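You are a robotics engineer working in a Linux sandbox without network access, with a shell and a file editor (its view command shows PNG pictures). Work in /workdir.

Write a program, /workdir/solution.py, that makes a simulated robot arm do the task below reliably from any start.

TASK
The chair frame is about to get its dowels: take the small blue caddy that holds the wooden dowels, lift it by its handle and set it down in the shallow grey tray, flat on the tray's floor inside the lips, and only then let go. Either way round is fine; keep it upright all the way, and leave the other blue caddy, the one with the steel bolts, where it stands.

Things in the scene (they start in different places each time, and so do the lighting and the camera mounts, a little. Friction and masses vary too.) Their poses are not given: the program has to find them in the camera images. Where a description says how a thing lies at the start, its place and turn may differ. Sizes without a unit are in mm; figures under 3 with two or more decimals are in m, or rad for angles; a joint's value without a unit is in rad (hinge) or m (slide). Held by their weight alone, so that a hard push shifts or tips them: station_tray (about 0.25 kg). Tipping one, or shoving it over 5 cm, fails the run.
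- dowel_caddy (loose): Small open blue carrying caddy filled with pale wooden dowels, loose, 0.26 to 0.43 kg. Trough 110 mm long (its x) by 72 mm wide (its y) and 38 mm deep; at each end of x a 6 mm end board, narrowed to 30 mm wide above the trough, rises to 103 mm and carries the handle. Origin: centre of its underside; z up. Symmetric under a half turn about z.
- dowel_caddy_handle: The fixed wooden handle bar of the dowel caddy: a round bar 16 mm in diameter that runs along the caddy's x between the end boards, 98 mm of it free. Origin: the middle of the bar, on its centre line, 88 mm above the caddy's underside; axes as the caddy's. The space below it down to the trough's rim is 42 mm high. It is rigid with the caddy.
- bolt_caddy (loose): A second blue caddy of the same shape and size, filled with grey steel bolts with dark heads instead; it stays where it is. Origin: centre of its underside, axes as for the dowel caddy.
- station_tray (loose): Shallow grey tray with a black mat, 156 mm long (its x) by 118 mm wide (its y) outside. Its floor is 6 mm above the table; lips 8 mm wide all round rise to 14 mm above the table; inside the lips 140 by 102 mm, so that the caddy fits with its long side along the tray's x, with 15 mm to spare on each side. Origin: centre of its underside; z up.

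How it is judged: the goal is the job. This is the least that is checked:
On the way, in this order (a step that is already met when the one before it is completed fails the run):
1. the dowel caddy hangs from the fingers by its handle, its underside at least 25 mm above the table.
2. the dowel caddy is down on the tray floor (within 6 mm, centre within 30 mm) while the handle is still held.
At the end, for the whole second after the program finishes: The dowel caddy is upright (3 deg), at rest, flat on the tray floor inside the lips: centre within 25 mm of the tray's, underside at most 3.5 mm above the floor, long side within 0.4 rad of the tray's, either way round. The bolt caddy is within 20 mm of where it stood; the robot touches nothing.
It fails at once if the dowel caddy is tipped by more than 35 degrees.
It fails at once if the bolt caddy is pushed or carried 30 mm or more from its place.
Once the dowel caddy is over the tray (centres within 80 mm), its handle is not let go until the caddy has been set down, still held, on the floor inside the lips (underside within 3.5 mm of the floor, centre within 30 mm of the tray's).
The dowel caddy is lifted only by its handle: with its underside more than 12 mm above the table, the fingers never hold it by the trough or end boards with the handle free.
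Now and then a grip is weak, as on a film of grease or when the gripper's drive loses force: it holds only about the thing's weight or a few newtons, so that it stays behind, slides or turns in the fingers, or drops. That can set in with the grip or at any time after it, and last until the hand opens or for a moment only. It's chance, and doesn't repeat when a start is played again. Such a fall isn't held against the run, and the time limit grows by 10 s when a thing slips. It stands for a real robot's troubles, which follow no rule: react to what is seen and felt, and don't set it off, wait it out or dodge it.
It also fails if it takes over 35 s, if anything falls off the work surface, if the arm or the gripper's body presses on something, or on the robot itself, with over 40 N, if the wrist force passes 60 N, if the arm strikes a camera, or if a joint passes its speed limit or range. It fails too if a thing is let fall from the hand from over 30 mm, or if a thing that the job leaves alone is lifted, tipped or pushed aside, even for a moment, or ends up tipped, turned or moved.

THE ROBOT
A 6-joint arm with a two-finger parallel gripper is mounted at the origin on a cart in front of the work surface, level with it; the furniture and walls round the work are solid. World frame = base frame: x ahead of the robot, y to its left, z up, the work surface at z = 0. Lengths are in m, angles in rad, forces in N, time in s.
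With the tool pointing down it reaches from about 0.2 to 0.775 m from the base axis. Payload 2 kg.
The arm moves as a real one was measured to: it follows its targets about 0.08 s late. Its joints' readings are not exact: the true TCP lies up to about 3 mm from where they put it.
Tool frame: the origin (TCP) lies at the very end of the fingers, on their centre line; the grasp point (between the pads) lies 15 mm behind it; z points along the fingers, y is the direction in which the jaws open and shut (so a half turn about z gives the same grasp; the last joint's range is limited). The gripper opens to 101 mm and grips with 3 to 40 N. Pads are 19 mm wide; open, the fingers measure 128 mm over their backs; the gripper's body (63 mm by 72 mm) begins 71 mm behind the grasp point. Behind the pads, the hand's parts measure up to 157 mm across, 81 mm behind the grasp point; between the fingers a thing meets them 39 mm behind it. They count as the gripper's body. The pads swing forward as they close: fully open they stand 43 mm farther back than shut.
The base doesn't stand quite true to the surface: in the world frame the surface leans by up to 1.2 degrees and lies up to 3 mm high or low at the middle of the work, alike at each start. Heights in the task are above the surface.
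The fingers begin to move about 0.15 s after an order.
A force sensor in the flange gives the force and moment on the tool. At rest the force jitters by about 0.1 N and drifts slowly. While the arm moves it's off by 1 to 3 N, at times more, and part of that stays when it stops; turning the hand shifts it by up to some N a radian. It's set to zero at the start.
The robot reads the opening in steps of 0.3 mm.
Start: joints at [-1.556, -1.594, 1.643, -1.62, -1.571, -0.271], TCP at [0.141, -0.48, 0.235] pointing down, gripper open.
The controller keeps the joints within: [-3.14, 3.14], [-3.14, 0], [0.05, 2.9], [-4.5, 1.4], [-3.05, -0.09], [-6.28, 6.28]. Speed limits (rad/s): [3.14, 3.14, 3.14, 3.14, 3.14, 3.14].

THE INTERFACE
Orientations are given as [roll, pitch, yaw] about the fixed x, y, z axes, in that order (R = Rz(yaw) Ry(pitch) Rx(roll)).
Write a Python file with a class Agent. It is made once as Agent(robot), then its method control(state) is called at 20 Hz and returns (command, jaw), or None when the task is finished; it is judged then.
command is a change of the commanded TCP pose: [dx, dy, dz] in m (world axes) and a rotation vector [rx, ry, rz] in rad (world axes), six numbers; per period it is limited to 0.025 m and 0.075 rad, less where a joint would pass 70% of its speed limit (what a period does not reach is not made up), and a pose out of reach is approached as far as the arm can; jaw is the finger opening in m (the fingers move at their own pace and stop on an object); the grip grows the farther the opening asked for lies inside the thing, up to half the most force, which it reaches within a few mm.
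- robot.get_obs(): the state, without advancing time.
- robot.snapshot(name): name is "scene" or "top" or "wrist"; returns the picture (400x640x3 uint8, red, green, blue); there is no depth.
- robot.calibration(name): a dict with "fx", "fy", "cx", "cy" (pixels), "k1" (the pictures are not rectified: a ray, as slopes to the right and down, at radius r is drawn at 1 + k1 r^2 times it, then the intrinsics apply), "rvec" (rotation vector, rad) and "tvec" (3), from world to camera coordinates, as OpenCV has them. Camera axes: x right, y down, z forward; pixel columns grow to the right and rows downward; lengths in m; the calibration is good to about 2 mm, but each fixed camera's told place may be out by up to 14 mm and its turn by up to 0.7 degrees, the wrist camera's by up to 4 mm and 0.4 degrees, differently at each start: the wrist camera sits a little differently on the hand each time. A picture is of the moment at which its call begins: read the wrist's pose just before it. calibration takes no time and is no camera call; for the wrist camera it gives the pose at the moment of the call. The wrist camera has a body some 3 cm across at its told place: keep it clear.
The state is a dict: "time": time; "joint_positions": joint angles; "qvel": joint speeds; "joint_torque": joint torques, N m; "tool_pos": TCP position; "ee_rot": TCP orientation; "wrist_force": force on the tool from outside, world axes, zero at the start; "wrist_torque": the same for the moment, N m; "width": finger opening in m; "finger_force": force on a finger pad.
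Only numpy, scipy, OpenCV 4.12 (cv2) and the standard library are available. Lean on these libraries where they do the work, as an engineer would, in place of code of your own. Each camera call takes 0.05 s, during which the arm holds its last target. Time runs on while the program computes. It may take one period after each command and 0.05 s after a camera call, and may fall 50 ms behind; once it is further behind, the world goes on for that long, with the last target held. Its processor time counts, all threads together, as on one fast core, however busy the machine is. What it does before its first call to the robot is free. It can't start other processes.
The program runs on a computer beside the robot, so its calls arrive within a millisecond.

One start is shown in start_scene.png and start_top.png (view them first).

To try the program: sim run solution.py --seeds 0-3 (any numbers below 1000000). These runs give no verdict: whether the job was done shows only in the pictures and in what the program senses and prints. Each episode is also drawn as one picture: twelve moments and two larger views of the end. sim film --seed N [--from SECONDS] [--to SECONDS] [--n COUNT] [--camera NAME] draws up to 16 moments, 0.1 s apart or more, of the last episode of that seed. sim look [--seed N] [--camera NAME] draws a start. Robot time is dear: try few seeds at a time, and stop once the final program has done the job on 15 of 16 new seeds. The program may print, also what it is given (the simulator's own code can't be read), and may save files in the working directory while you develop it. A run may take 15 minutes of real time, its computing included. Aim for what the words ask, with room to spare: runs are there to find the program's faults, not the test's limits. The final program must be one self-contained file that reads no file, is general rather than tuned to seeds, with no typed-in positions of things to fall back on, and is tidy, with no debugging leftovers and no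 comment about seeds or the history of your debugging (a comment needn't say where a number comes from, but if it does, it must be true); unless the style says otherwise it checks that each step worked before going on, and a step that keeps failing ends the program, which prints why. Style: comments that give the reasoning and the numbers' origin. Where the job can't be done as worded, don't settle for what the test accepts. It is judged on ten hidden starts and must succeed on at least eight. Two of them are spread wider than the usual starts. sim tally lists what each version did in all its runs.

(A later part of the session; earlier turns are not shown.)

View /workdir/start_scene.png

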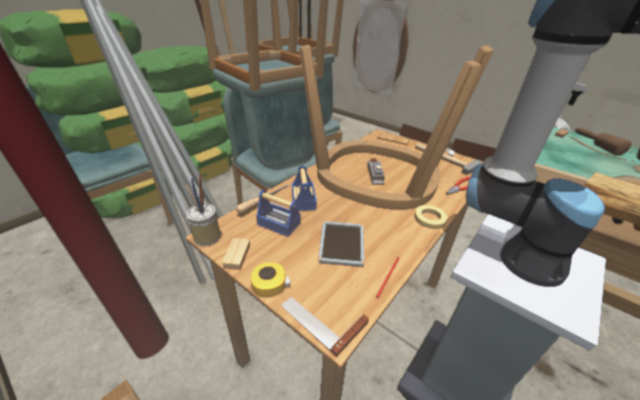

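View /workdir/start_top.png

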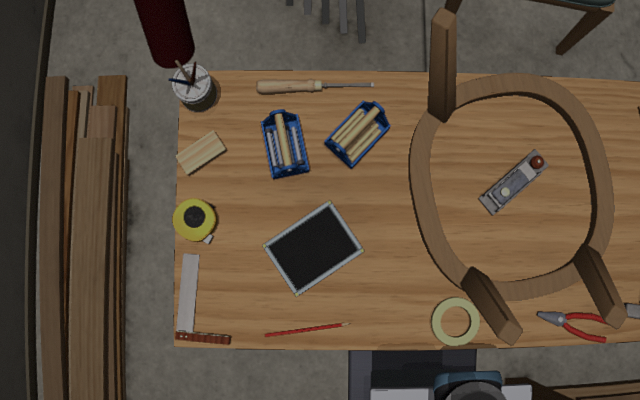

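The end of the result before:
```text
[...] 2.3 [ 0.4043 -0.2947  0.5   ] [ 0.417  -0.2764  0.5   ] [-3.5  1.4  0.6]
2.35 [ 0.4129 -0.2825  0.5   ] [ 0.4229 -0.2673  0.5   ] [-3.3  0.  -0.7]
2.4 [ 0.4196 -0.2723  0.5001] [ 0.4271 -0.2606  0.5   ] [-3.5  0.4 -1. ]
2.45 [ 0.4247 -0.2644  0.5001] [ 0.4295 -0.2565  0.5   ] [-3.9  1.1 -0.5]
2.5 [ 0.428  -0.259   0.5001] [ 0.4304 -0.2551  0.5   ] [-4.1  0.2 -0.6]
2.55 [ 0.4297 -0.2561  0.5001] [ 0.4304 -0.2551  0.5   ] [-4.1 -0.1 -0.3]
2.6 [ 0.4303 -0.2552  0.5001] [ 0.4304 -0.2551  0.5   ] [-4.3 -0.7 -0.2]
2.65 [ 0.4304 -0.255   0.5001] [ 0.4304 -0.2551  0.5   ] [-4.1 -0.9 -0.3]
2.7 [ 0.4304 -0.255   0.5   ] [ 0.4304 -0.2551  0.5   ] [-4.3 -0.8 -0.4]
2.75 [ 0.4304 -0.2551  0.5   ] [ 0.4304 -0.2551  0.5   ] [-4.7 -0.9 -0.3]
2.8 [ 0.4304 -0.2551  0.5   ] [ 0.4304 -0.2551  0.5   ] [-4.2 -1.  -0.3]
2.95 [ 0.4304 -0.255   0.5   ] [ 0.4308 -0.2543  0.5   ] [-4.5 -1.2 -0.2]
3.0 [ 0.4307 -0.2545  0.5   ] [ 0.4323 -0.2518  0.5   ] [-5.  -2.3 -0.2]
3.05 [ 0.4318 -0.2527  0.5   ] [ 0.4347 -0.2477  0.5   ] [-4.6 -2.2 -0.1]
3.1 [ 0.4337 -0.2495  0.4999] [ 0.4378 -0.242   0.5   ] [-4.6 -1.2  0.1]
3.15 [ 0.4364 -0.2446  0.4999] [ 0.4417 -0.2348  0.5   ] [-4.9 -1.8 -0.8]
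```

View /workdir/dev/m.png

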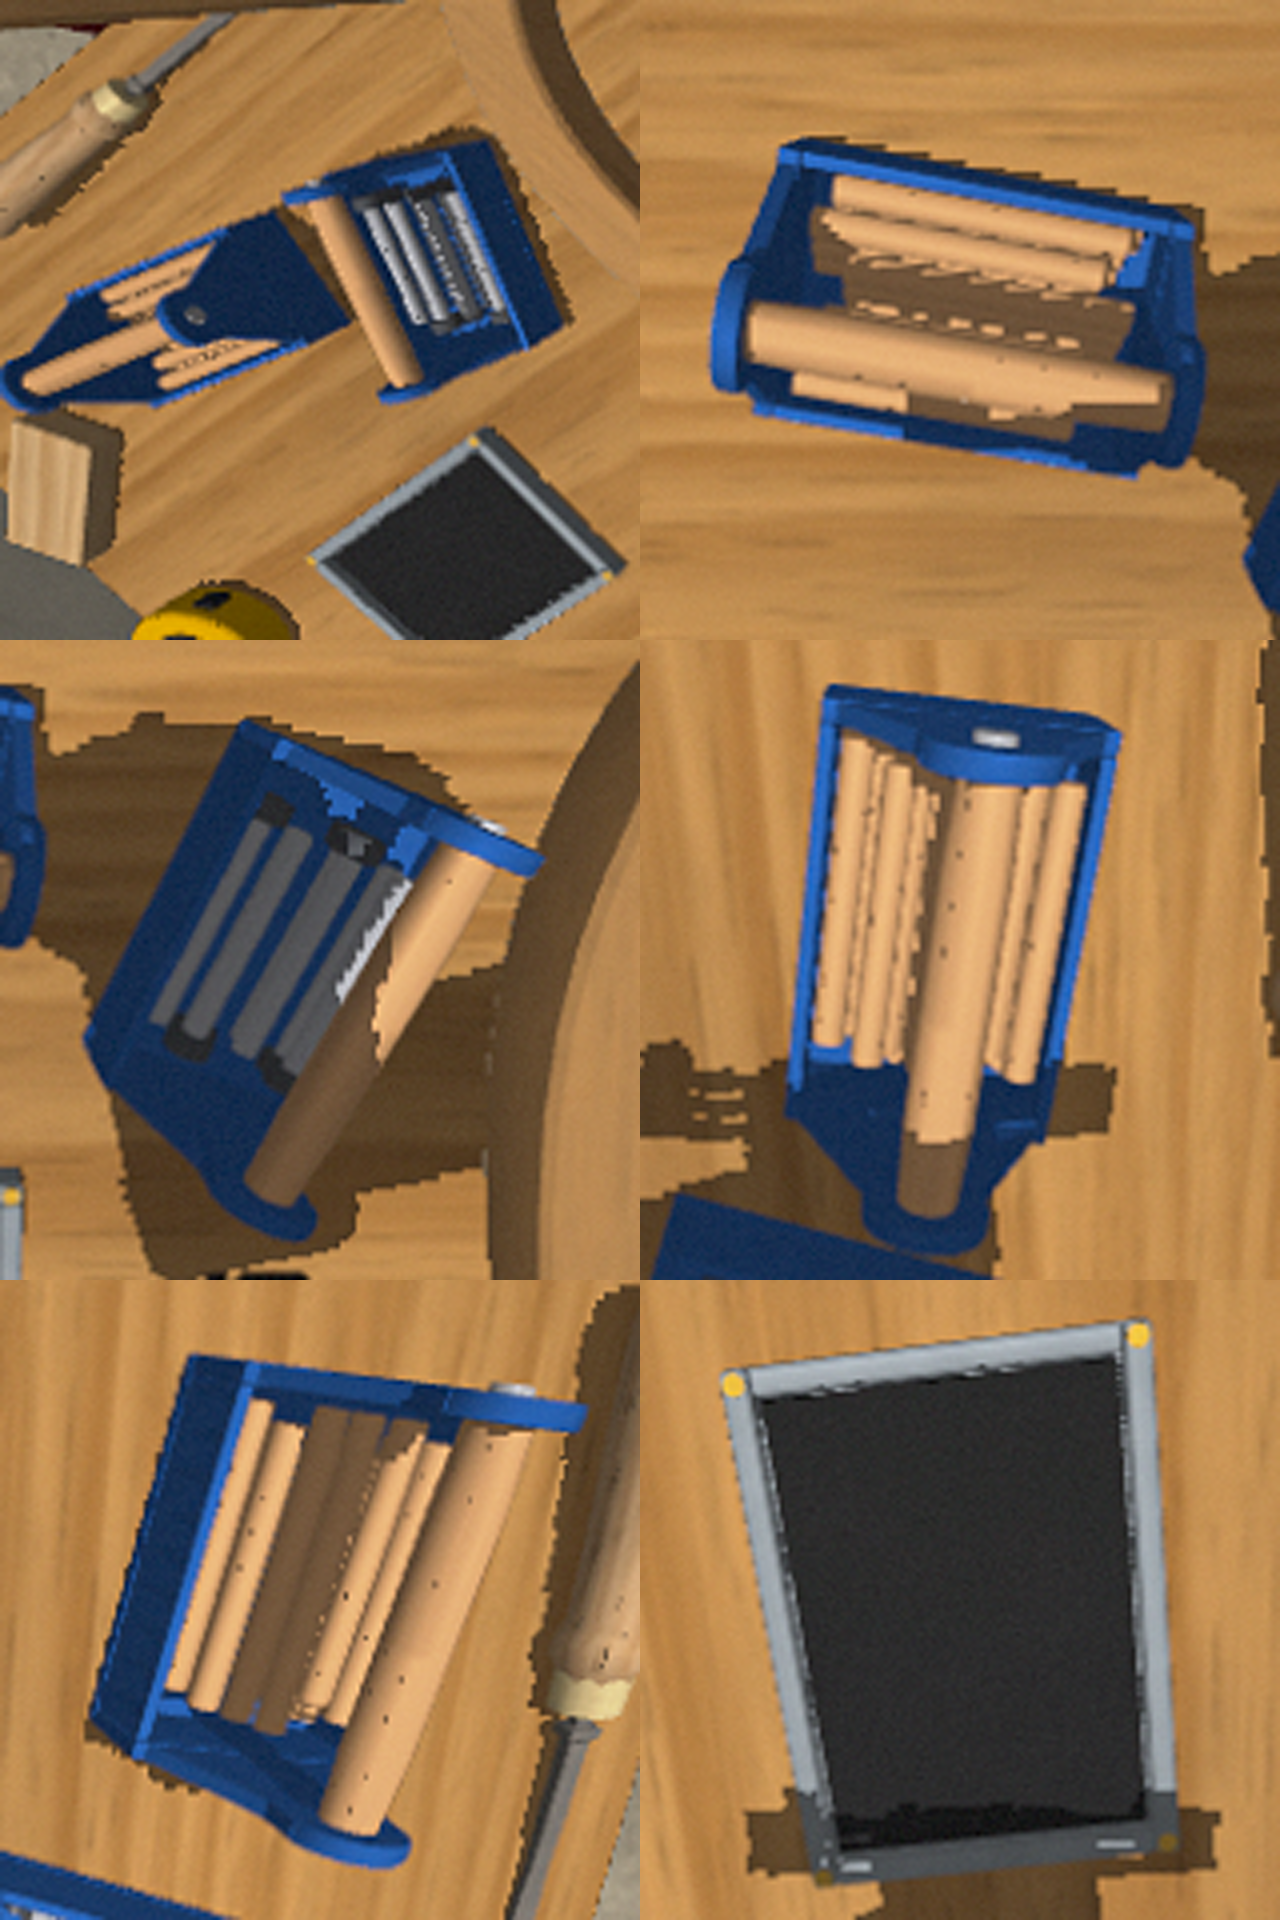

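```bash
cd /workdir; cat > solution.py <<'E'
"""Carry the dowel caddy by its handle into the grey tray.

The top camera finds the things roughly. The wrist camera then fits their known
shapes to their colour outlines, both standing and (the caddy) hanging in the hand.
Caddy and tray are thus measured through one camera from one hand pose before the
set-down, so that camera's mounting error cancels. The set-down is felt by force.

Poses are 4x4 matrices in the world frame; lengths in m, angles in rad.
"""
import itertools

import cv2
import numpy as np
from scipy.optimize import least_squares
from scipy.spatial import ConvexHull
from scipy.spatial.transform import Rotation

# Sizes from the task description.
CADDY_HALF = np.array([0.055, 0.036])
RIM_Z, BAR_Z, BAR_RADIUS, CADDY_TOP = 0.038, 0.088, 0.008, 0.103
TRAY_HALF = np.array([0.078, 0.059])
TRAY_INNER_HALF = np.array([0.070, 0.051])
FLOOR_Z, LIP_Z = 0.006, 0.014
PERIOD = 0.05

GRIP_DEPTH = 0.017    # bar behind the TCP: the grasp point's 15 mm, and 2 mm more to slide in
JAW_WIDE = 0.100      # swings the fingers out of the wrist camera's view
JAW_CLEAR = 0.050     # 17 mm on each side of the bar
JAW_GRIP = 0.004      # far enough inside the bar for the full grip, and shows a lost bar
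CARRY_Z = 0.045       # 20 mm more than asked, yet low enough for a dropped caddy to land upright
LOOK_RANGE = 0.33     # from here a whole caddy fits between the picture's top and the fingers
SURVEY_RANGE = 0.56   # from here the picture takes in all three things
MAX_ATTEMPTS = 4

# The chair frame is fixed furniture. Its legs (foot, tip), triangulated from the
# camera pictures, are kept clear of; the forearm works right beside the first one.
CHAIR_LEGS = np.array([[[0.350, -0.030, 0.04], [0.287, -0.002, 0.445]],
                       [[0.385, -0.230, 0.04], [0.301, -0.157, 0.452]],
                       [[0.679, 0.023, 0.04], [0.723, 0.074, 0.435]]])
LEG_POINTS = np.linspace(CHAIR_LEGS[:, 0], CHAIR_LEGS[:, 1], 12).reshape(-1, 3)
LEG_RADIUS = 0.018
LEG_MARGIN = 0.035    # the fixed cameras' error, with some to spare
TRANSIT_Z = 0.50      # TCP height that passes over the leg tips


class Retry(Exception):
    """A step did not work; the caddy has to be found and grasped anew."""


class Abort(Exception):
    """The job cannot go on."""


# ---------------------------------------------------------------- geometry

def pose(position=(0, 0, 0), rotvec=(0, 0, 0)):
    T = np.eye(4)
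    T[:3, :3] = cv2.Rodrigues(np.array(rotvec, float))[0]
    T[:3, 3] = position
    return T


def upright(position, yaw):
    return pose(position, (0, 0, yaw))


def apply(T, points):
    return np.asarray(points) @ T[:3, :3].T + T[:3, 3]


def turn_between(A, B):
    """World rotation vector that turns pose A into pose B."""
    return Rotation.from_matrix(B[:3, :3] @ A[:3, :3].T).as_rotvec()


def yaw_of(T):
    return np.arctan2(T[1, 0], T[0, 0])


def tilt_of(T):
    return np.arccos(np.clip(T[2, 2], -1, 1))


def wrap(angle, period=2 * np.pi):
    return (angle + period / 2) % period - period / 2


def raised(T, height):
    return pose((0, 0, height)) @ T


def bar_of(caddy):
    return apply(caddy, (0, 0, BAR_Z))


def line(A, B):
    """Straight path from pose A to pose B, as a function of progress 0..1."""
    turn = turn_between(A, B)

    def path(u):
        T = pose(A[:3, 3] + u * (B[:3, 3] - A[:3, 3]), u * turn)
        T[:3, :3] = T[:3, :3] @ A[:3, :3]
        return T
    return path


DOWN = pose(rotvec=(np.pi, 0, 0))
HALF_TURN = upright((0, 0, 0), np.pi)


class Solid:
    """A convex piece of a thing, in the thing's frame."""

    def __init__(self, vertices):
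        self.vertices = np.array(list(vertices), float)
        self.planes = np.unique(ConvexHull(self.vertices).equations.round(7), axis=0)

    def hides(self, eye, points):
        """Which sight lines from eye to points pass through the piece."""
        normals, offsets = self.planes[:, :3], self.planes[:, 3] + 3e-4  # grazing is not hiding
        start, slope = normals @ eye + offsets, (points - eye) @ normals.T
        at = -start / np.where(np.abs(slope) < 1e-12, 1e-12, slope)
        enter = np.where(slope < 0, at, 0).max(axis=1)
        leave = np.where(slope >= 0, at, 1).min(axis=1)
        return enter < leave


def box(xs, ys, zs):
    return Solid(itertools.product(xs, ys, zs))


def prism(xs, profile):
    return Solid((x, y, z) for x in xs for y, z in profile)


def arc(radius, angles):
    return [(radius * np.cos(a), BAR_Z + radius * np.sin(a)) for a in angles]


def both(half):
    return -half, half


NECK_Z = 0.076  # in the wrist pictures the end boards taper up to here and end in a half round
TROUGH = box(both(CADDY_HALF[0]), both(CADDY_HALF[1]), (0, RIM_Z))
BOARDS = [prism((side * 0.049, side * 0.055), profile) for side in (-1, 1) for profile in (
    [(-0.036, RIM_Z), (0.036, RIM_Z), (0.015, NECK_Z), (-0.015, NECK_Z)],
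    [(-0.015, NECK_Z), (0.015, NECK_Z)] + arc(0.015, np.linspace(0, np.pi, 7)))]
BAR = prism(both(0.049), arc(BAR_RADIUS, np.arange(8) * np.pi / 4))
TRAY_BODY = box(both(TRAY_HALF[0]), both(TRAY_HALF[1]), (0, LIP_Z))
CADDY_SOLIDS = [TROUGH, *BOARDS, BAR]
CADDY_CORNERS = TROUGH.vertices[TROUGH.vertices[:, 2] == 0]


def hand_solids(opening):
    """Generous boxes round the fingers and the gripper's body, in the tool frame."""
    tip = -0.035 if opening > 0.095 else 0.003  # fully open, the pads stand 43 mm back
    return [box(both(0.015), both(opening / 2 + 0.025), (-0.08, tip)),
            box(both(0.030), both(opening / 2 + 0.045), (-0.20, min(tip - 0.015, -0.04)))]


# ---------------------------------------------------------------- vision

def blueness(rgb):
    """(B-R)/(B+R), which shadows hardly change: about 0.7 on the caddies, 0 on the
    tray and the bolts, -0.4 on wood. The 10 keeps noise down in near-black pixels."""
    return (rgb[..., 2] - rgb[..., 0]) / (rgb[..., 2] + rgb[..., 0] + 10)


BLUE_ABOVE, WOOD_BELOW = 0.3, -0.2  # between those three levels


class Shape:
    """How a kind of thing looks: its pieces, and the blueness range of their paint."""

    def __init__(self, painted, bare, low, high, band):
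        self.painted, self.solids = painted, painted + bare
        self.low, self.high = low, high
        self.band = band  # how far in from the outline the paint is sure to reach

    def paint(self, blue):
        """Soft 0..1 membership, which tolerates blurred thin rims."""
        return np.clip(0.5 + 3 * np.minimum(blue - self.low, self.high - blue), 0, 1)


CADDY = Shape([TROUGH, *BOARDS], [BAR], BLUE_ABOVE, 2.0, band=0.004)
TRAY = Shape([TRAY_BODY], [], WOOD_BELOW, BLUE_ABOVE, band=0.030)


class View:
    """One picture with its calibration. `blockers` lists (pose, solids) in the way."""

    def __init__(self, image, calibration, blockers=()):
        c = calibration
        self.rgb = image.astype(np.float32)
        self.blue = blueness(self.rgb)
        self.K = np.array([[c["fx"], 0, c["cx"]], [0, c["fy"], c["cy"]], [0, 0, 1]])
        self.distortion = np.array([c["k1"], 0, 0, 0])
        self.rvec, self.tvec = np.array(c["rvec"], float), np.array(c["tvec"], float)
        self.pose = np.linalg.inv(pose(self.tvec, self.rvec))
        self.eye = self.pose[:3, 3]
        self.blockers = list(blockers)

    def project(self, points):
        points = np.ascontiguousarray(points, float).reshape(-1, 3)
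        return cv2.projectPoints(points, self.rvec, self.tvec, self.K, self.distortion)[0][:, 0]

    def on_plane(self, pixel, z):
        slopes = cv2.undistortPoints(np.array([[pixel]], float), self.K, self.distortion)[0, 0]
        ray = self.pose[:3, :3] @ np.append(slopes, 1)
        return self.eye + ray * (z - self.eye[2]) / ray[2]

    def scale(self, point):
        """Pixels per metre at a point."""
        return self.K[0, 0] / ((point - self.eye) @ self.pose[:3, 2])

    def hidden(self, points, blockers):
        hidden = np.zeros(len(points), bool)
        for T, solids in blockers:
            inverse = np.linalg.inv(T)
            eye, local = apply(inverse, self.eye), apply(inverse, points)
            for solid in solids:
                hidden |= solid.hides(eye, local)
        return hidden

    def silhouette(self, T, solids, corner=(0, 0), size=None):
        mask = np.zeros(size or self.blue.shape, np.uint8)
        for solid in solids:
            pixels = (self.project(apply(T, solid.vertices)) - corner) * 16
            cv2.fillConvexPoly(mask, cv2.convexHull(pixels.round().astype(np.int32)), 1, shift=4)
        return mask

    def search(self, shape, guess, reach, turns, without=()):
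        """Slide the outline up to `reach` about the guess, at each of the turns.
        Returns (score, pose); the score is paint just inside less paint just outside."""
        paint = shape.paint(self.blue)
        for T, solids in without:
            paint[self.silhouette(T, solids) > 0] = 0
        centre = apply(guess, (0, 0, shape.solids[0].vertices[:, 2].max()))
        scale, pixel = self.scale(centre), self.project(centre)[0]
        half, slide = int(0.115 * scale), int(reach * scale)  # 115 mm holds any of the things
        middle = pixel.round()
        window = np.eye(2, 3)
        window[:, 2] = half + slide - middle
        area = cv2.warpAffine(paint, window, (2 * (half + slide) + 1,) * 2)

        def kernel(width):
            return np.ones((2 * max(1, round(width * scale)) + 1,) * 2, np.uint8)

        best = (-np.inf, None)
        for turn in turns:
            T = guess @ upright((0, 0, 0), turn)
            mask = self.silhouette(T, shape.painted, middle - half, (2 * half + 1,) * 2)
            inside = mask - cv2.erode(mask, kernel(shape.band))
            outside = cv2.dilate(mask, kernel(0.006)) - mask
            template = (inside / inside.sum() - outside / outside.sum()).astype(np.float32)
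            _, score, _, at = cv2.minMaxLoc(cv2.matchTemplate(area, template, cv2.TM_CCORR))
            if score > best[0]:
                moved = self.on_plane(pixel + at - slide, centre[2]) - centre
                best = (score, pose(moved) @ T)
        return best

    def outline(self, shape, T, blockers):
        """Visible outline points (thing's frame), their pixels and outward normals."""
        points, normals, owners = [], [], []
        for index, solid in enumerate(shape.painted):
            pixels = self.project(apply(T, solid.vertices))
            ring = cv2.convexHull(pixels.astype(np.float32), returnPoints=False)[:, 0]
            for a, b in zip(ring, np.roll(ring, -1)):
                along = pixels[b] - pixels[a]
                length = np.hypot(*along)
                count = int(length / 4 + 0.5)
                if count == 0 or (index > 0 and solid.vertices[[a, b], 2].max() <= RIM_Z):
                    continue  # too short, or the seam where a board meets the trough
                u = (np.arange(count)[:, None] + 0.5) / count
                points.append(solid.vertices[a] + u * (solid.vertices[b] - solid.vertices[a]))
                normals.append(np.tile([along[1] / length, -along[0] / length], (count, 1)))
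                owners += [index] * count
        points, normals, owners = np.vstack(points), np.vstack(normals), np.array(owners)
        world = apply(T, points)
        pixels = self.project(world)
        keep = ~self.hidden(world, [(T, shape.solids), *self.blockers, *blockers])
        keep &= np.all((pixels > 4) & (pixels < np.array(self.blue.shape[::-1]) - 5), axis=1)
        if len(shape.painted) > 1:  # no colour edge where a board lies just beyond the outline
            boards = self.silhouette(T, shape.painted[1:])
            keep &= cv2.remap(boards, (pixels + 2 * normals).astype(np.float32)[None],
                              None, cv2.INTER_NEAREST)[0] == 0
        return points[keep], pixels[keep], normals[keep]

    def edge_offsets(self, shape, pixels, normals, reach):
        """Distance along each normal to the nearest end of the paint; NaN if there is none."""
        steps = np.arange(-reach - 2, reach + 2.1, 0.5)
        where = pixels[:, None] + steps[None, :, None] * normals[:, None]
        colours = cv2.remap(self.rgb, where.astype(np.float32), None, cv2.INTER_LINEAR)
        blue = blueness(colours)
        paint, beyond = (blue > shape.low) & (blue < shape.high), blue <= shape.low
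        ends = paint[:, 2:-5] & paint[:, 3:-4] & beyond[:, 4:-3] & beyond[:, 6:-1]
        nearest = np.where(ends, np.abs(steps[3:-4] + 0.25), np.inf).argmin(axis=1)
        # The threshold favours the brighter side; unmixing the two colours does not.
        rows = np.arange(len(pixels))[:, None]
        ramp = colours[rows, nearest[:, None] + np.arange(8)]
        contrast = ramp[:, :1] - ramp[:, -1:]
        share = ((ramp - ramp[:, -1:]) * contrast).sum(2) / ((contrast ** 2).sum(2) + 1e-6)
        offsets = steps[nearest] - 0.25 + 0.5 * np.clip(share, 0, 1).sum(axis=1)
        return np.where(ends.any(axis=1), offsets, np.nan)

    def fit(self, shape, guess, sigma_z, sigma_tilt, blockers=(), reaches=(8, 5, 3, 2)):
        """Refine a pose on the colour edges, with height and tilt held softly to the guess.
        Returns (share of the visible outline that is matched, pose)."""
        stiffness = 1 / np.array([0.03, 0.03, sigma_z, sigma_tilt, sigma_tilt, 0.3])

        def moved(x):
            T = pose(guess[:3, 3] + x[:3], x[3:])
            T[:3, :3] = T[:3, :3] @ guess[:3, :3]
            return T

        x = np.zeros(6)
        for reach in reaches:
            points, pixels, normals = self.outline(shape, moved(x), blockers)
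            if len(points) < 25:
                return 0.0, guess
            offsets = self.edge_offsets(shape, pixels, normals, reach)
            found = ~np.isnan(offsets)
            if found.sum() < 15:
                return 0.0, guess
            edges = pixels[found] + offsets[found, None] * normals[found]

            def residuals(x):
                miss = ((self.project(apply(moved(x), points[found])) - edges)
                        * normals[found]).sum(axis=1)
                soft = reach / 4  # Cauchy loss on the edges alone, tighter each round
                miss = np.sign(miss) * soft * np.sqrt(np.log1p((miss / soft) ** 2))
                return np.append(miss, x * stiffness)

            x = least_squares(residuals, x, x_scale=[1, 1, 1, 15, 15, 15], max_nfev=8, ftol=1e-3).x
        return np.sum(np.abs(residuals(x)[:-6]) < 0.6) / len(points), moved(x)

    def wood_share(self, caddy):
        """How much of the trough's contents looks like wood."""
        grid = itertools.product(np.linspace(-0.03, 0.03, 9), np.linspace(-0.026, 0.026, 14), [0.03])
        points = apply(caddy, list(grid))
        points = points[~self.hidden(points, [(caddy, [*BOARDS, BAR]), *self.blockers])]
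        if len(points) == 0:
            return 0.0
        blue = cv2.remap(self.blue, self.project(points).astype(np.float32)[None],
                         None, cv2.INTER_LINEAR)
        return np.mean(blue < WOOD_BELOW / 2)


def find_all(view, shape, mask, count, areas):
    """The `count` best matches of a shape, looked for at the mask's blobs within reach."""
    found = []
    _, _, stats, centres = cv2.connectedComponentsWithStats(mask)
    for stat, pixel in zip(stats[1:], centres[1:]):
        spot = view.on_plane(pixel, 0)
        area = stat[cv2.CC_STAT_AREA] / view.scale(spot) ** 2
        if not (areas[0] < area < areas[1] and spot[0] > 0.15 and 0.2 < np.hypot(*spot[:2]) < 0.85):
            continue
        extent = stat[2:4].max() / view.scale(spot)
        merged = count > 1 and extent > 0.17  # longer than one caddy's diagonal
        for _ in range(2 if merged else 1):
            score, T = view.search(shape, upright(spot, 0), 0.1 if merged else 0.035,
                                   np.radians(np.arange(-90, 90, 6)),
                                   [(T, shape.solids) for _, T in found])
            if score > 0.3:
                found.append((score, T))
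    return [T for _, T in sorted(found, key=lambda match: -match[0])[:count]]


def find_things(view):
    """Rough poses (dowel caddy, bolt caddy, tray) from the top camera, or None."""
    blue = cv2.morphologyEx((view.blue > BLUE_ABOVE).astype(np.uint8), cv2.MORPH_CLOSE,
                            np.ones((7, 7), np.uint8))
    caddies = find_all(view, CADDY, blue, 2, areas=(0.0012, 0.03))
    # Of the colourless patches only the tray is both broad and no larger than a sheet of paper.
    grey = cv2.medianBlur((TRAY.paint(view.blue) > 0.5).astype(np.uint8), 5)
    grey = cv2.morphologyEx(grey, cv2.MORPH_OPEN, np.ones((21, 21), np.uint8))
    trays = find_all(view, TRAY, grey, 1, areas=(0.006, 0.04))
    if len(caddies) < 2 or not trays:
        return None
    bolts, dowels = sorted(caddies, key=view.wood_share)
    if view.wood_share(dowels) - view.wood_share(bolts) < 0.2:
        return None
    return dowels, bolts, trays[0]


# ---------------------------------------------------------------- planning

def leg_clearance(tools, camera):
    """Least gap between the arm and the chair legs at each tool pose (-1 if out of reach).

    The links are those of a UR5e, which with a 234 mm tool give the stated start pose."""
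    shoulder_z, upper, fore, offset, wrist, flange = 0.1625, 0.425, 0.3922, 0.1333, 0.0997, 0.3332
    up = np.array([0.0, 0.0, 1.0])
    tcp, axis = tools[:, :3, 3], tools[:, :3, 2]
    wrist3 = tcp - flange * axis
    pan = (np.arctan2(wrist3[:, 1], wrist3[:, 0])
           - np.arcsin(np.minimum(offset / np.hypot(wrist3[:, 0], wrist3[:, 1]), 1)))
    ahead = np.stack([np.cos(pan), np.sin(pan), 0 * pan], axis=1)
    left = np.cross(up, ahead)
    link = np.cross(axis, left)
    wrist2 = wrist3 - wrist * link / np.linalg.norm(link, axis=1, keepdims=True)
    wrist1 = wrist2 - offset * left
    out, rise = (wrist1 * ahead).sum(axis=1), wrist1[:, 2] - shoulder_z
    span = np.hypot(out, rise)
    lift = np.arctan2(rise, out) + np.arccos(
        np.clip((upper ** 2 + span ** 2 - fore ** 2) / (2 * upper * span), -1, 1))
    elbow = shoulder_z * up + upper * (np.cos(lift)[:, None] * ahead + np.sin(lift)[:, None] * up)
    lens = (tools @ camera)[:, :3, 3]
    capsules = [(shoulder_z * up + 0.138 * left, elbow + 0.138 * left, 0.06),
                (elbow, wrist1, 0.045), (wrist1 - 0.02 * left, wrist2, 0.045),
                (wrist2, wrist3, 0.05), (wrist3, tcp - 0.08 * axis, 0.06),
                (tcp - 0.08 * axis, tcp, 0.05), (lens, tcp - 0.2 * axis, 0.025)]
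    gap = np.full(len(tools), np.inf)
    for a, b, radius in capsules:
        to_leg, along = LEG_POINTS - a[:, None], (b - a)[:, None]
        u = np.clip((to_leg * along).sum(2) / (along ** 2).sum(2), 0, 1)
        distance = np.linalg.norm(to_leg - u[..., None] * along, axis=2).min(axis=1)
        gap = np.minimum(gap, distance - radius - LEG_RADIUS)
    return np.where(span < upper + fore - 0.02, gap, -1)


FOOTPRINT = np.array([(x, y, 0) for x in np.linspace(-1, 1, 7) for y in np.linspace(-1, 1, 5)
                      if max(abs(x), abs(y)) == 1]) * np.append(CADDY_HALF, 0)


def caddy_gap(caddies, other):
    """Gap on the table between each of the caddy poses and the other caddy."""
    local = np.linalg.inv(other) @ caddies
    points = FOOTPRINT @ local[:, :2, :3].transpose(0, 2, 1) + local[:, None, :2, 3]
    return np.linalg.norm(np.maximum(np.abs(points) - CADDY_HALF, 0), axis=2).min(axis=1)


def carry_route(start, tray, turn, bolts):
    """(cost, path) for the upright caddy from `start` to above the tray, turning by `turn`.

    It goes round the bolt caddy, by bending the path and by turning early or late, so
    that a drop could not hit it. Only where that is impossible does it go over the top."""
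    a, b, yaw = start[:2, 3], tray[:2, 3], yaw_of(start)
    across = np.array([a[1] - b[1], b[0] - a[0]]) / max(np.linalg.norm(b - a), 1e-6)
    centres = np.array([a, b, bolts[:2, 3]])
    progress = np.linspace(0, 1, 21)

    def route(bend, begin, end, height):
        def path(u):
            xy = a + u * (b - a) + 4 * u * (1 - u) * bend * across
            share = np.clip((u - begin) / (end - begin), 0, 1)
            return upright((*xy, tray[2, 3] + height), yaw + turn * share ** 2 * (3 - 2 * share))
        return path

    options = [(3.0 + abs(turn), route(0, 0, 1, CADDY_TOP + 0.035))]
    for bend in (0, 0.03, -0.03, 0.06, -0.06, 0.09, -0.09):
        for begin, end in ((0, 1), (0.4, 1), (0, 0.6)):
            path = route(bend, begin, end, CARRY_Z)
            poses = np.array([path(u) for u in progress])
            xy, gaps = poses[:, :2, 3], caddy_gap(poses, bolts)
            # The table is known to be free only about the three things.
            inside = np.all((xy > centres.min(0) - 0.03) & (xy < centres.max(0) + 0.03))
            if inside and gaps.min() >= min(0.025, gaps[0] - 0.002, gaps[-1] - 0.002):
                options.append((abs(turn) + 8 * abs(bend) + (1 - end + begin) / 2, path))
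                if bend == 0:
                    return options[-1]
    return min(options, key=lambda option: option[0])


def look_pose(orientation, target, distance, camera):
    """Tool pose that shows the target midway between the picture's top and the fingertips."""
    sight = np.array([0, -0.28, 1]) / np.hypot(0.28, 1)
    T = orientation.copy()
    T[:3, 3] = target - T[:3, :3] @ apply(camera, distance * sight)
    return T


def caddy_look(caddy, grip, camera):
    return look_pose(caddy @ grip, apply(caddy, (0, 0, 0.05)), LOOK_RANGE, camera)


def plan_grasp(caddy, bolts, tray, tool, last_joint, camera):
    """Choose (tool pose in the upright caddy's frame, the caddy's turn on the way).

    A round bar can be gripped at a slant. The hand leans no more than is needed to
    keep the forearm clear of the chair legs from the pick to the set-down."""
    start = upright(caddy[:3, 3], yaw_of(caddy))
    short = wrap(yaw_of(tray) - yaw_of(caddy), np.pi)
    leans = np.radians([0, 8, -8, 16, -16, 24, -24])
    options = []
    for turn in (short, short - np.copysign(np.pi, short)):
        route_cost, path = carry_route(start, tray, turn, bolts)
        stations = [start, *map(path, np.linspace(0, 1, 5)),
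                    upright(tray[:3, 3] + (0, 0, FLOOR_Z), yaw_of(caddy) + turn)]
        for side, roll, pitch in itertools.product((0, np.pi), leans, leans):
            swing = wrap(yaw_of(caddy) + side - yaw_of(tool))
            lean = np.hypot(roll, pitch)
            # The last joint turns against the yaw; the base's share stays under 0.8 rad.
            winding = max(abs(last_joint - swing), abs(last_joint - swing - turn))
            if lean < np.radians(30) and winding < 2 * np.pi - 1:
                cost = route_cost + 0.4 * abs(swing) + 4 * lean
                options.append((cost, turn, side, roll, pitch, stations))
    best = None
    for cost, turn, side, roll, pitch, stations in sorted(options, key=lambda option: option[0]):
        if best and cost > best[0]:
            break
        grip = (pose((0, 0, BAR_Z), (roll, pitch, 0)) @ upright((0, 0, -GRIP_DEPTH), side) @ DOWN)
        look = caddy_look(start, grip, camera)
        tools = [*map(line(tool, look), (0.5, 0.75, 1)), *(T @ grip for T in stations)]
        gap = leg_clearance(np.array(tools), camera).min()
        cost += 200 * max(0, LEG_MARGIN - gap)
        if best is None or cost < best[0]:
            best = (cost, gap, grip, turn)
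    if best is None or best[1] < 0:
        raise Abort("no grasp is in reach and clear of the chair legs")
    return best[2:]


def seat_error(caddy, tray):
    """Why the caddy is not flat on the tray's floor inside the lips, or None if it is."""
    corners = apply(np.linalg.inv(tray) @ caddy, CADDY_CORNERS)
    if np.any(np.abs(corners[:, :2]) > TRAY_INNER_HALF):
        return "it is not inside the lips"
    if corners[:, 2].mean() - FLOOR_Z > 0.005 or np.ptp(corners[:, 2]) > 0.007:
        return "it is not flat on the floor"  # a lip would hold one side 8 mm up
    return None


# ---------------------------------------------------------------- the job

class Agent:
    """The steps are generators that yield one (command, jaw) per control period."""

    GOOD_FIT = 0.5  # share of the outline; a wrong pose matches far less

    def __init__(self, robot):
        self.robot = robot
        self.state = self.target = self.camera = None
        self.caddy = self.bolts = self.tray = None
        self.in_hand = None  # the caddy's pose in the tool frame while it is held
        self.jaw = JAW_WIDE
        self.steps = self.job()

    def control(self, state):
        self.state = state
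        return next(self.steps, None)

    def say(self, text):
        print(f"{self.state['time']:5.2f} s: {text}")

    # -- motion

    @property
    def tool(self):
        T = pose(self.state["tool_pos"])
        T[:3, :3] = Rotation.from_euler("xyz", self.state["ee_rot"]).as_matrix()
        return T

    def step(self, T):
        command = np.append(T[:3, 3] - self.target[:3, 3], turn_between(self.target, T))
        self.target = T
        return command, self.jaw

    def wait(self, seconds, watch=None):
        for _ in range(round(seconds / PERIOD)):
            yield np.zeros(6), self.jaw
            if watch:
                watch()

    def follow(self, path, speed=0.4, spin=1.3, watch=None):
        """Run along a path with a smooth start and stop; speed and spin are the peaks,
        by default a little under the limits of 0.5 m/s and 1.5 rad/s."""
        progress = np.linspace(0, 1, 17)
        poses = [path(u) for u in progress]
        times = np.cumsum([0] + [
            max(np.linalg.norm(B[:3, 3] - A[:3, 3]) / speed,
                np.linalg.norm(turn_between(A, B)) / spin, 1e-4) for A, B in zip(poses, poses[1:])])
        ramp = 0.4  # seconds to reach the peak speed
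        count = int(np.ceil(max(times[-1] + ramp, 2 * np.sqrt(times[-1] * ramp), 0.2) / PERIOD))
        middles = (np.arange(count) + 0.5) * PERIOD
        pace = np.sin(np.pi / 2 * np.minimum(np.minimum(middles, middles[::-1]) / ramp, 1)) ** 2
        for u in np.interp(np.cumsum(pace) / pace.sum() * times[-1], times, progress):
            yield self.step(path(u))
            if watch:
                watch()

    def move(self, goal, **options):
        yield from self.follow(line(self.target, goal), **options)

    def settle(self, watch=None):
        """Let the arm, which runs 0.08 s late, catch up."""
        yield from self.wait(0.2, watch)

    def set_jaw(self, opening):
        """Order an opening and wait until the fingers have stopped."""
        self.jaw = opening
        yield from self.wait(0.25)
        for _ in range(25):
            before = self.state["width"]
            yield from self.wait(PERIOD)
            if abs(self.state["width"] - before) < 0.0005:
                return

    # -- looking

    def look(self):
        self.state = self.robot.get_obs()
        calibration = self.robot.calibration("wrist")
        return View(self.robot.snapshot("wrist"), calibration,
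                    [(self.tool, hand_solids(self.state["width"]))])

    def locate(self, view, shape, guess, others, reach=0.045, turn=12, lying_flat=True):
        """The thing's pose near a guess, or None. `others` are caddies that may hide it."""
        blockers = [(T, CADDY_SOLIDS) for T in others]
        guess = upright(guess[:3, 3], yaw_of(guess))
        _, rough = view.search(shape, guess, reach, np.radians(np.arange(-turn, turn + 1, 4)),
                               blockers if shape is CADDY else ())
        if lying_flat:  # the table leans up to 1.2 degrees and lies a few mm off
            share, T = view.fit(shape, rough, 0.004, 0.015, blockers)
        else:
            share, T = view.fit(shape, rough, 0.010, 0.15, blockers, reaches=(12, 10, 8, 5, 3, 2))
        return T if share > self.GOOD_FIT else None

    def see_held(self, view):
        """Measure how the caddy hangs in the hand; returns its pose in the world."""
        share, T = view.fit(CADDY, self.tool @ self.in_hand, 0.015, 0.15,
                            reaches=(16, 12, 8, 5, 3, 2))
        if share < self.GOOD_FIT:
            return None
        self.in_hand = np.linalg.inv(self.tool) @ T
        return T

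    # -- steps

    def job(self):
        self.target = self.tool
        lens = self.robot.calibration("wrist")
        self.camera = np.linalg.inv(pose(lens["tvec"], lens["rvec"]) @ self.tool)
        try:
            yield from self.find()
            yield from self.survey()
            for attempt in range(MAX_ATTEMPTS):
                try:
                    turn = yield from self.grasp(disturbed=attempt > 0)
                    yield from self.lift()
                    yield from self.carry(turn)
                    yield from self.set_down()
                    yield from self.release()
                    self.say("done: the dowel caddy stands in the tray")
                    return
                except Retry as reason:
                    self.say(f"attempt {attempt + 1} failed: {reason}")
                    yield from self.back_off()
            raise Abort(f"{MAX_ATTEMPTS} attempts failed")
        except Abort as reason:
            self.say(f"giving up: {reason}")

    def find(self):
        for _ in range(3):
            things = find_things(View(self.robot.snapshot("top"), self.robot.calibration("top")))
            if things:
                self.caddy, self.bolts, self.tray = things
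                return
            yield from self.wait(0.2)
        raise Abort("the top camera does not show a dowel caddy, a bolt caddy and a tray")

    def survey(self):
        """Swing over the chair legs and measure all three things with the wrist camera,
        as the top camera's mounting leaves them up to 30 mm out."""
        centres = np.array([T[:3, 3] for T in (self.caddy, self.bolts, self.tray)])
        goal = look_pose(DOWN, (centres.min(0) + centres.max(0)) / 2, SURVEY_RANGE, self.camera)
        start = self.target
        radius = np.hypot(*start[:2, 3])
        bearings = [np.arctan2(T[1, 3], T[0, 3]) for T in (start, goal)]

        def swing(u):
            bearing = bearings[0] + u * (bearings[1] - bearings[0])
            return upright((radius * np.cos(bearing), radius * np.sin(bearing), TRANSIT_Z),
                           (1 - u) * yaw_of(start)) @ DOWN

        yield from self.move(swing(0))
        yield from self.follow(swing, speed=0.46)
        yield from self.move(goal)
        yield from self.settle()
        self.target = self.tool
        for name, shape in (("caddy", CADDY), ("bolts", CADDY), ("tray", TRAY)):
            for _ in range(3):
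                others = [T for T in (self.caddy, self.bolts) if T is not getattr(self, name)]
                found = self.locate(self.look(), shape, getattr(self, name), others)
                if found is not None:
                    setattr(self, name, found)
                    break
                yield from self.move(look_pose(DOWN, getattr(self, name)[:3, 3], 0.48, self.camera))
                yield from self.settle()
            else:
                raise Abort(f"the wrist camera does not find the {name}")

    def grasp(self, disturbed):
        """Look closely at the caddy and grip its bar; returns the turn planned for the carry."""
        grip, turn = plan_grasp(self.caddy, self.bolts, self.tray, self.target,
                                self.state["joint_positions"][5], self.camera)
        self.jaw = JAW_CLEAR
        planned = upright(self.caddy[:3, 3], yaw_of(self.caddy))
        yield from self.move(caddy_look(planned, grip, self.camera))
        yield from self.settle()
        view = self.look()
        found = self.locate(view, CADDY, self.caddy, [self.bolts], lying_flat=not disturbed)
        if found is None:
            raise Retry("the caddy is not where it was seen")
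        if view.wood_share(found) < 0.4:
            raise Abort("the caddy under the hand holds no dowels")
        self.caddy = found
        goal = upright(bar_of(found) - (0, 0, BAR_Z), yaw_of(found)) @ grip
        # From 50 mm back along the fingers their tips clear the end boards' tops.
        yield from self.move(goal @ pose((0, 0, -0.05)), speed=0.3)
        rest = self.state["wrist_force"][2]

        def untouched():
            if self.state["wrist_force"][2] - rest > 8:  # well over the 3 N error in motion
                raise Retry("the fingers met something on the way down")

        yield from self.move(goal, speed=0.1, watch=untouched)
        yield from self.wait(0.1, untouched)
        yield from self.set_jaw(JAW_GRIP)
        if not self.holding():
            raise Retry(f"the fingers closed to {1000 * self.state['width']:.0f} mm, not on the bar")
        self.in_hand = np.linalg.inv(self.tool) @ found
        return turn

    def holding(self):
        return abs(self.state["width"] - 2 * BAR_RADIUS) < 0.004

    def keep_hold(self):
        if not self.holding():
            raise Retry("the bar slipped out of the fingers")

    def move_caddy(self, goal, **options):
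        """Move the held caddy straight to a pose."""
        grip = np.linalg.inv(self.in_hand)
        path = line(self.target @ self.in_hand, goal)
        yield from self.follow(lambda u: path(u) @ grip, watch=self.keep_hold, **options)

    def lift(self):
        """Lift, and see that the caddy came along and still hangs well inside the pads."""
        height = self.tray[2, 3] + CARRY_Z - self.caddy[2, 3]
        before = bar_of(self.in_hand)[2]
        yield from self.move(raised(self.target, height), speed=0.12, watch=self.keep_hold)
        yield from self.settle(self.keep_hold)
        held = self.see_held(self.look())
        self.keep_hold()
        slid = bar_of(self.in_hand)[2] - before
        if held is None or slid > 0.006:
            yield from self.move(raised(self.target, slid - height + 0.004), speed=0.15,
                                 watch=self.keep_hold)
            yield from self.lower_until_borne(0.015)
            raise Retry("the caddy slides in the fingers")

    def carry(self, turn):
        held = self.target @ self.in_hand
        turn += wrap(yaw_of(self.tray) - yaw_of(held) - turn, np.pi)
        _, path = carry_route(held, self.tray, turn, self.bolts)
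        yield from self.move_caddy(path(0), speed=0.15)
        grip = np.linalg.inv(self.in_hand)
        yield from self.follow(lambda u: path(u) @ grip, speed=0.2, spin=1.1, watch=self.keep_hold)
        if path(1)[2, 3] > self.tray[2, 3] + CARRY_Z + 0.01:
            yield from self.move_caddy(self.seat(CARRY_Z), speed=0.15)

    def seat(self, height):
        """The held caddy's pose centred in the tray, `height` above the table."""
        facing = (self.target @ self.in_hand)[:3, 0] @ self.tray[:3, 0] > 0
        return self.tray @ pose((0, 0, height)) @ (np.eye(4) if facing else HALF_TURN)

    def see_both(self):
        """Measure the held caddy and the tray round it in one picture."""
        view = self.look()
        held = self.see_held(view)
        self.keep_hold()
        if held is not None:
            share, tray = view.fit(TRAY, self.tray, 0.003, 0.008,
                                   [(held, CADDY_SOLIDS), (self.bolts, CADDY_SOLIDS)],
                                   reaches=(14, 8, 5, 3, 2))
            if share > self.GOOD_FIT:
                self.tray = tray
        return held

    def lower_until_borne(self, limit):
        """Creep down until something pushes back; returns whether it did within `limit`."""
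        yield from self.settle(self.keep_hold)
        hanging = self.state["wrist_force"][2]
        creep = 0.0006  # per period: the arm's lag then presses only about 1.5 mm too far
        for _ in range(int(limit / creep)):
            yield self.step(raised(self.target, -creep))
            self.keep_hold()
            if self.state["wrist_force"][2] - hanging > 6:  # more than the heaviest caddy's 4.2 N
                yield self.step(raised(self.target, self.tool[2, 3] - self.target[2, 3]))
                yield from self.wait(0.15)
                return True
        yield from self.wait(0.15)
        return self.state["wrist_force"][2] - hanging > 1.8  # most of the lightest's 2.5 N

    def set_down(self):
        """Put the caddy on the tray's floor. The hand stays shut until that is felt and seen."""
        for _ in range(3):
            yield from self.settle(self.keep_hold)
            self.see_both()
            yield from self.move_caddy(self.seat(LIP_Z + 0.012), speed=0.12)
            yield from self.move_caddy(self.seat(FLOOR_Z + 0.005), speed=0.06)
            borne = yield from self.lower_until_borne(0.014)
            held = self.see_both()
            problem = ("it cannot be seen" if held is None else
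                       seat_error(held, self.tray) if borne else "the floor was not felt")
            if problem is None:
                return
            self.say(f"the caddy is not set down yet: {problem}")
            yield from self.move(raised(self.target, 0.025), speed=0.1, watch=self.keep_hold)
        raise Abort("the caddy cannot be seated in the tray")

    def release(self):
        """Let go, withdraw along the fingers and look at the result."""
        self.caddy = self.tool @ self.in_hand
        self.in_hand = None
        yield from self.set_jaw(JAW_CLEAR)
        yield from self.move(self.target @ pose((0, 0, -0.07)), speed=0.2)
        yield from self.settle()
        share, seen = self.look().fit(CADDY, self.caddy, 0.004, 0.05)
        problem = seat_error(seen, self.tray) if share > self.GOOD_FIT else "it is not to be seen"
        if problem:
            raise Retry(f"after letting go of the caddy {problem}")

    def back_off(self):
        """Open, rise clear of the caddy and find where it and the tray are now."""
        if self.in_hand is not None:
            held = self.tool @ self.in_hand
            self.caddy = upright((*held[:2, 3], self.tray[2, 3] + 0.004), yaw_of(held))
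            self.in_hand = None
        yield from self.set_jaw(JAW_CLEAR)
        yield from self.move(self.target @ pose((0, 0, -0.05)), speed=0.25)
        for distance in (0.38, 0.44, 0.50):
            yield from self.move(look_pose(self.target, self.caddy[:3, 3], distance, self.camera))
            yield from self.settle()
            view = self.look()
            found = self.locate(view, CADDY, self.caddy, [self.bolts], 0.06, 40, lying_flat=False)
            if found is not None:
                break
        else:
            raise Abort("the dowel caddy is not to be found standing")
        self.caddy = found
        share, tray = view.fit(TRAY, self.tray, 0.003, 0.008,
                               [(T, CADDY_SOLIDS) for T in (found, self.bolts)], (14, 8, 5, 3, 2))
        if share > self.GOOD_FIT:
            self.tray = tray
E
cat > dev/off.py <<'E'
import sys;sys.path.insert(0,'/workdir')
from solution import *
import pickle,glob,time
np.set_printoptions(precision=4,suppress=True,linewidth=160)
def desc(T): return np.r_[T[:3,3]*1000,np.degrees(Rotation.from_matrix(T[:3,:3]).as_euler('xyz'))].round(1)
def toolof(st):
    T=pose(st['tool_pos']);T[:3,:3]=Rotation.from_euler('xyz',st['ee_rot']).as_matrix();return T
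def draw(v,shape,T,bl=(),size=420):
    p,px,n=v.outline(shape,T,bl);c=v.project(apply(T,(0,0,.03)))[0];h=int(.11*v.scale(T[:3,3]));k=size/(2*h)
    M=np.array([[k,0,size/2-k*c[0]],[0,k,size/2-k*c[1]]]);im=cv2.warpAffine(v.rgb[...,::-1].astype(np.uint8),M,(size,size),flags=cv2.INTER_CUBIC)
    if len(p):
      o=v.edge_offsets(shape,px,n,2)
      for q,e in zip(px,o): cv2.circle(im,tuple((M@np.r_[q,1]).round().astype(int)),1,(0,255,0) if abs(e)<1 else (0,0,255),-1)
    return im
if __name__=='__main__':
    S,L=pickle.load(open(sorted(glob.glob('dev/q_*'))[-1],'rb'))
    v=View(S[0][2],S[0][1]);t=time.time();th=find_things(v);print(time.time()-t,[desc(T) for T in th],[v.wood_share(T) for T in th[:2]])
    ims=[]
    for n,c,im,st in [s for s in S if s[0]=='wrist'][1:8]:
        v=View(im,c,[(toolof(st),hand_solids(st['width']))])
        for i,sh in enumerate((CADDY,CADDY,TRAY)):
            bl=[(T,CADDY_SOLIDS) for j,T in enumerate(th[:2]) if j!=i]
            t=time.time();sc,r=v.search(sh,th[i],.045,np.radians(np.arange(-12,13,4)),bl if i<2 else ());t1=time.time();q,T=v.fit(sh,r,.004,.015,bl)
            print(i,round(sc,2),round(q,2),desc(T),round(t1-t,3),round(time.time()-t1,3));ims.append(draw(v,sh,T,bl))
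    ims=ims[6:18];cv2.imwrite('dev/m.png',np.vstack([np.hstack(ims[i:i+3]) for i in range(0,12,3)]))
E
OMP_NUM_THREADS=1 python3 dev/off.py
```

View /workdir/dev/m.png

```text
0.15418648719787598 [array([638.1, 307. ,   0. ,   0. ,   0. ,  78. ]), array([588.5, 168.8,   0. ,   0. ,   0. , -24. ]), array([441.2, 317.4,   0. ,   0. ,   0. , -90. ])] [np.float64(1.0), np.float64(0.06666666666666667)]
0 0.51 0.88 [627.5 312.9   0.2  -0.4  -0.6  79.5] 0.015 0.028
1 0.51 0.82 [579.6 172.   -1.3   0.2   0.  -21.6] 0.014 0.025
2 0.93 0.95 [430.6 318.7  -0.3   0.2   1.  -87.6] 0.01 0.018
0 0.4 0.93 [626.2 307.9  -0.   -0.   -0.4  79.7] 0.014 0.022
1 0.56 0.83 [578.  167.5  -1.6  -0.    0.2 -21.3] 0.014 0.024
2 0.93 0.9 [429.9 315.8  -2.1   0.    0.  -87.6] 0.011 0.018
0 0.53 1.0 [626.  307.6  -0.1   0.1  -0.6  79.5] 0.022 0.025
1 0.64 0.95 [578.3 166.9  -1.2   0.2   0.2 -21.5] 0.018 0.025
2 0.93 0.92 [430.7 315.1   0.6   0.2   0.2 -87.8] 0.015 0.021
0 0.69 0.95 [625.9 308.4   1.8  -0.4  -0.3  79.7] 0.024 0.026
1 0.57 0.82 [578.1 167.6  -0.4   0.3   0.4 -21.9] 0.024 0.025
2 0.92 0.0 [429.2 316.3   0.    0.    0.  -86. ] 0.017 0.002
0 0.74 0.86 [627.4 305.7   1.2   0.   -0.2  79.4] 0.027 0.029
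1 0.48 0.0 [578.1 162.1   0.    0.    0.  -20. ] 0.023 0.003
2 0.95 0.94 [431.7 313.1   1.9   0.1   0.  -87.5] 0.023 0.022
0 0.57 0.85 [628.1 305.4   1.4   0.2  -0.3  79.6] 0.028 0.036
1 0.51 0.0 [581.4 161.7   0.    0.    0.  -24. ] 0.025 0.003
2 0.93 0.94 [432.7 312.3   0.4  -0.1   0.1 -87.7] 0.025 0.015
0 0.6 0.97 [626.6 307.1   2.8   0.   -0.5  79.6] 0.021 0.018
1 0.61 0.96 [579.  165.9   0.5  -0.    0.1 -21.5] 0.018 0.018
2 0.94 0.96 [431.  314.2   2.1   0.2   0.4 -87.6] 0.017 0.016
```

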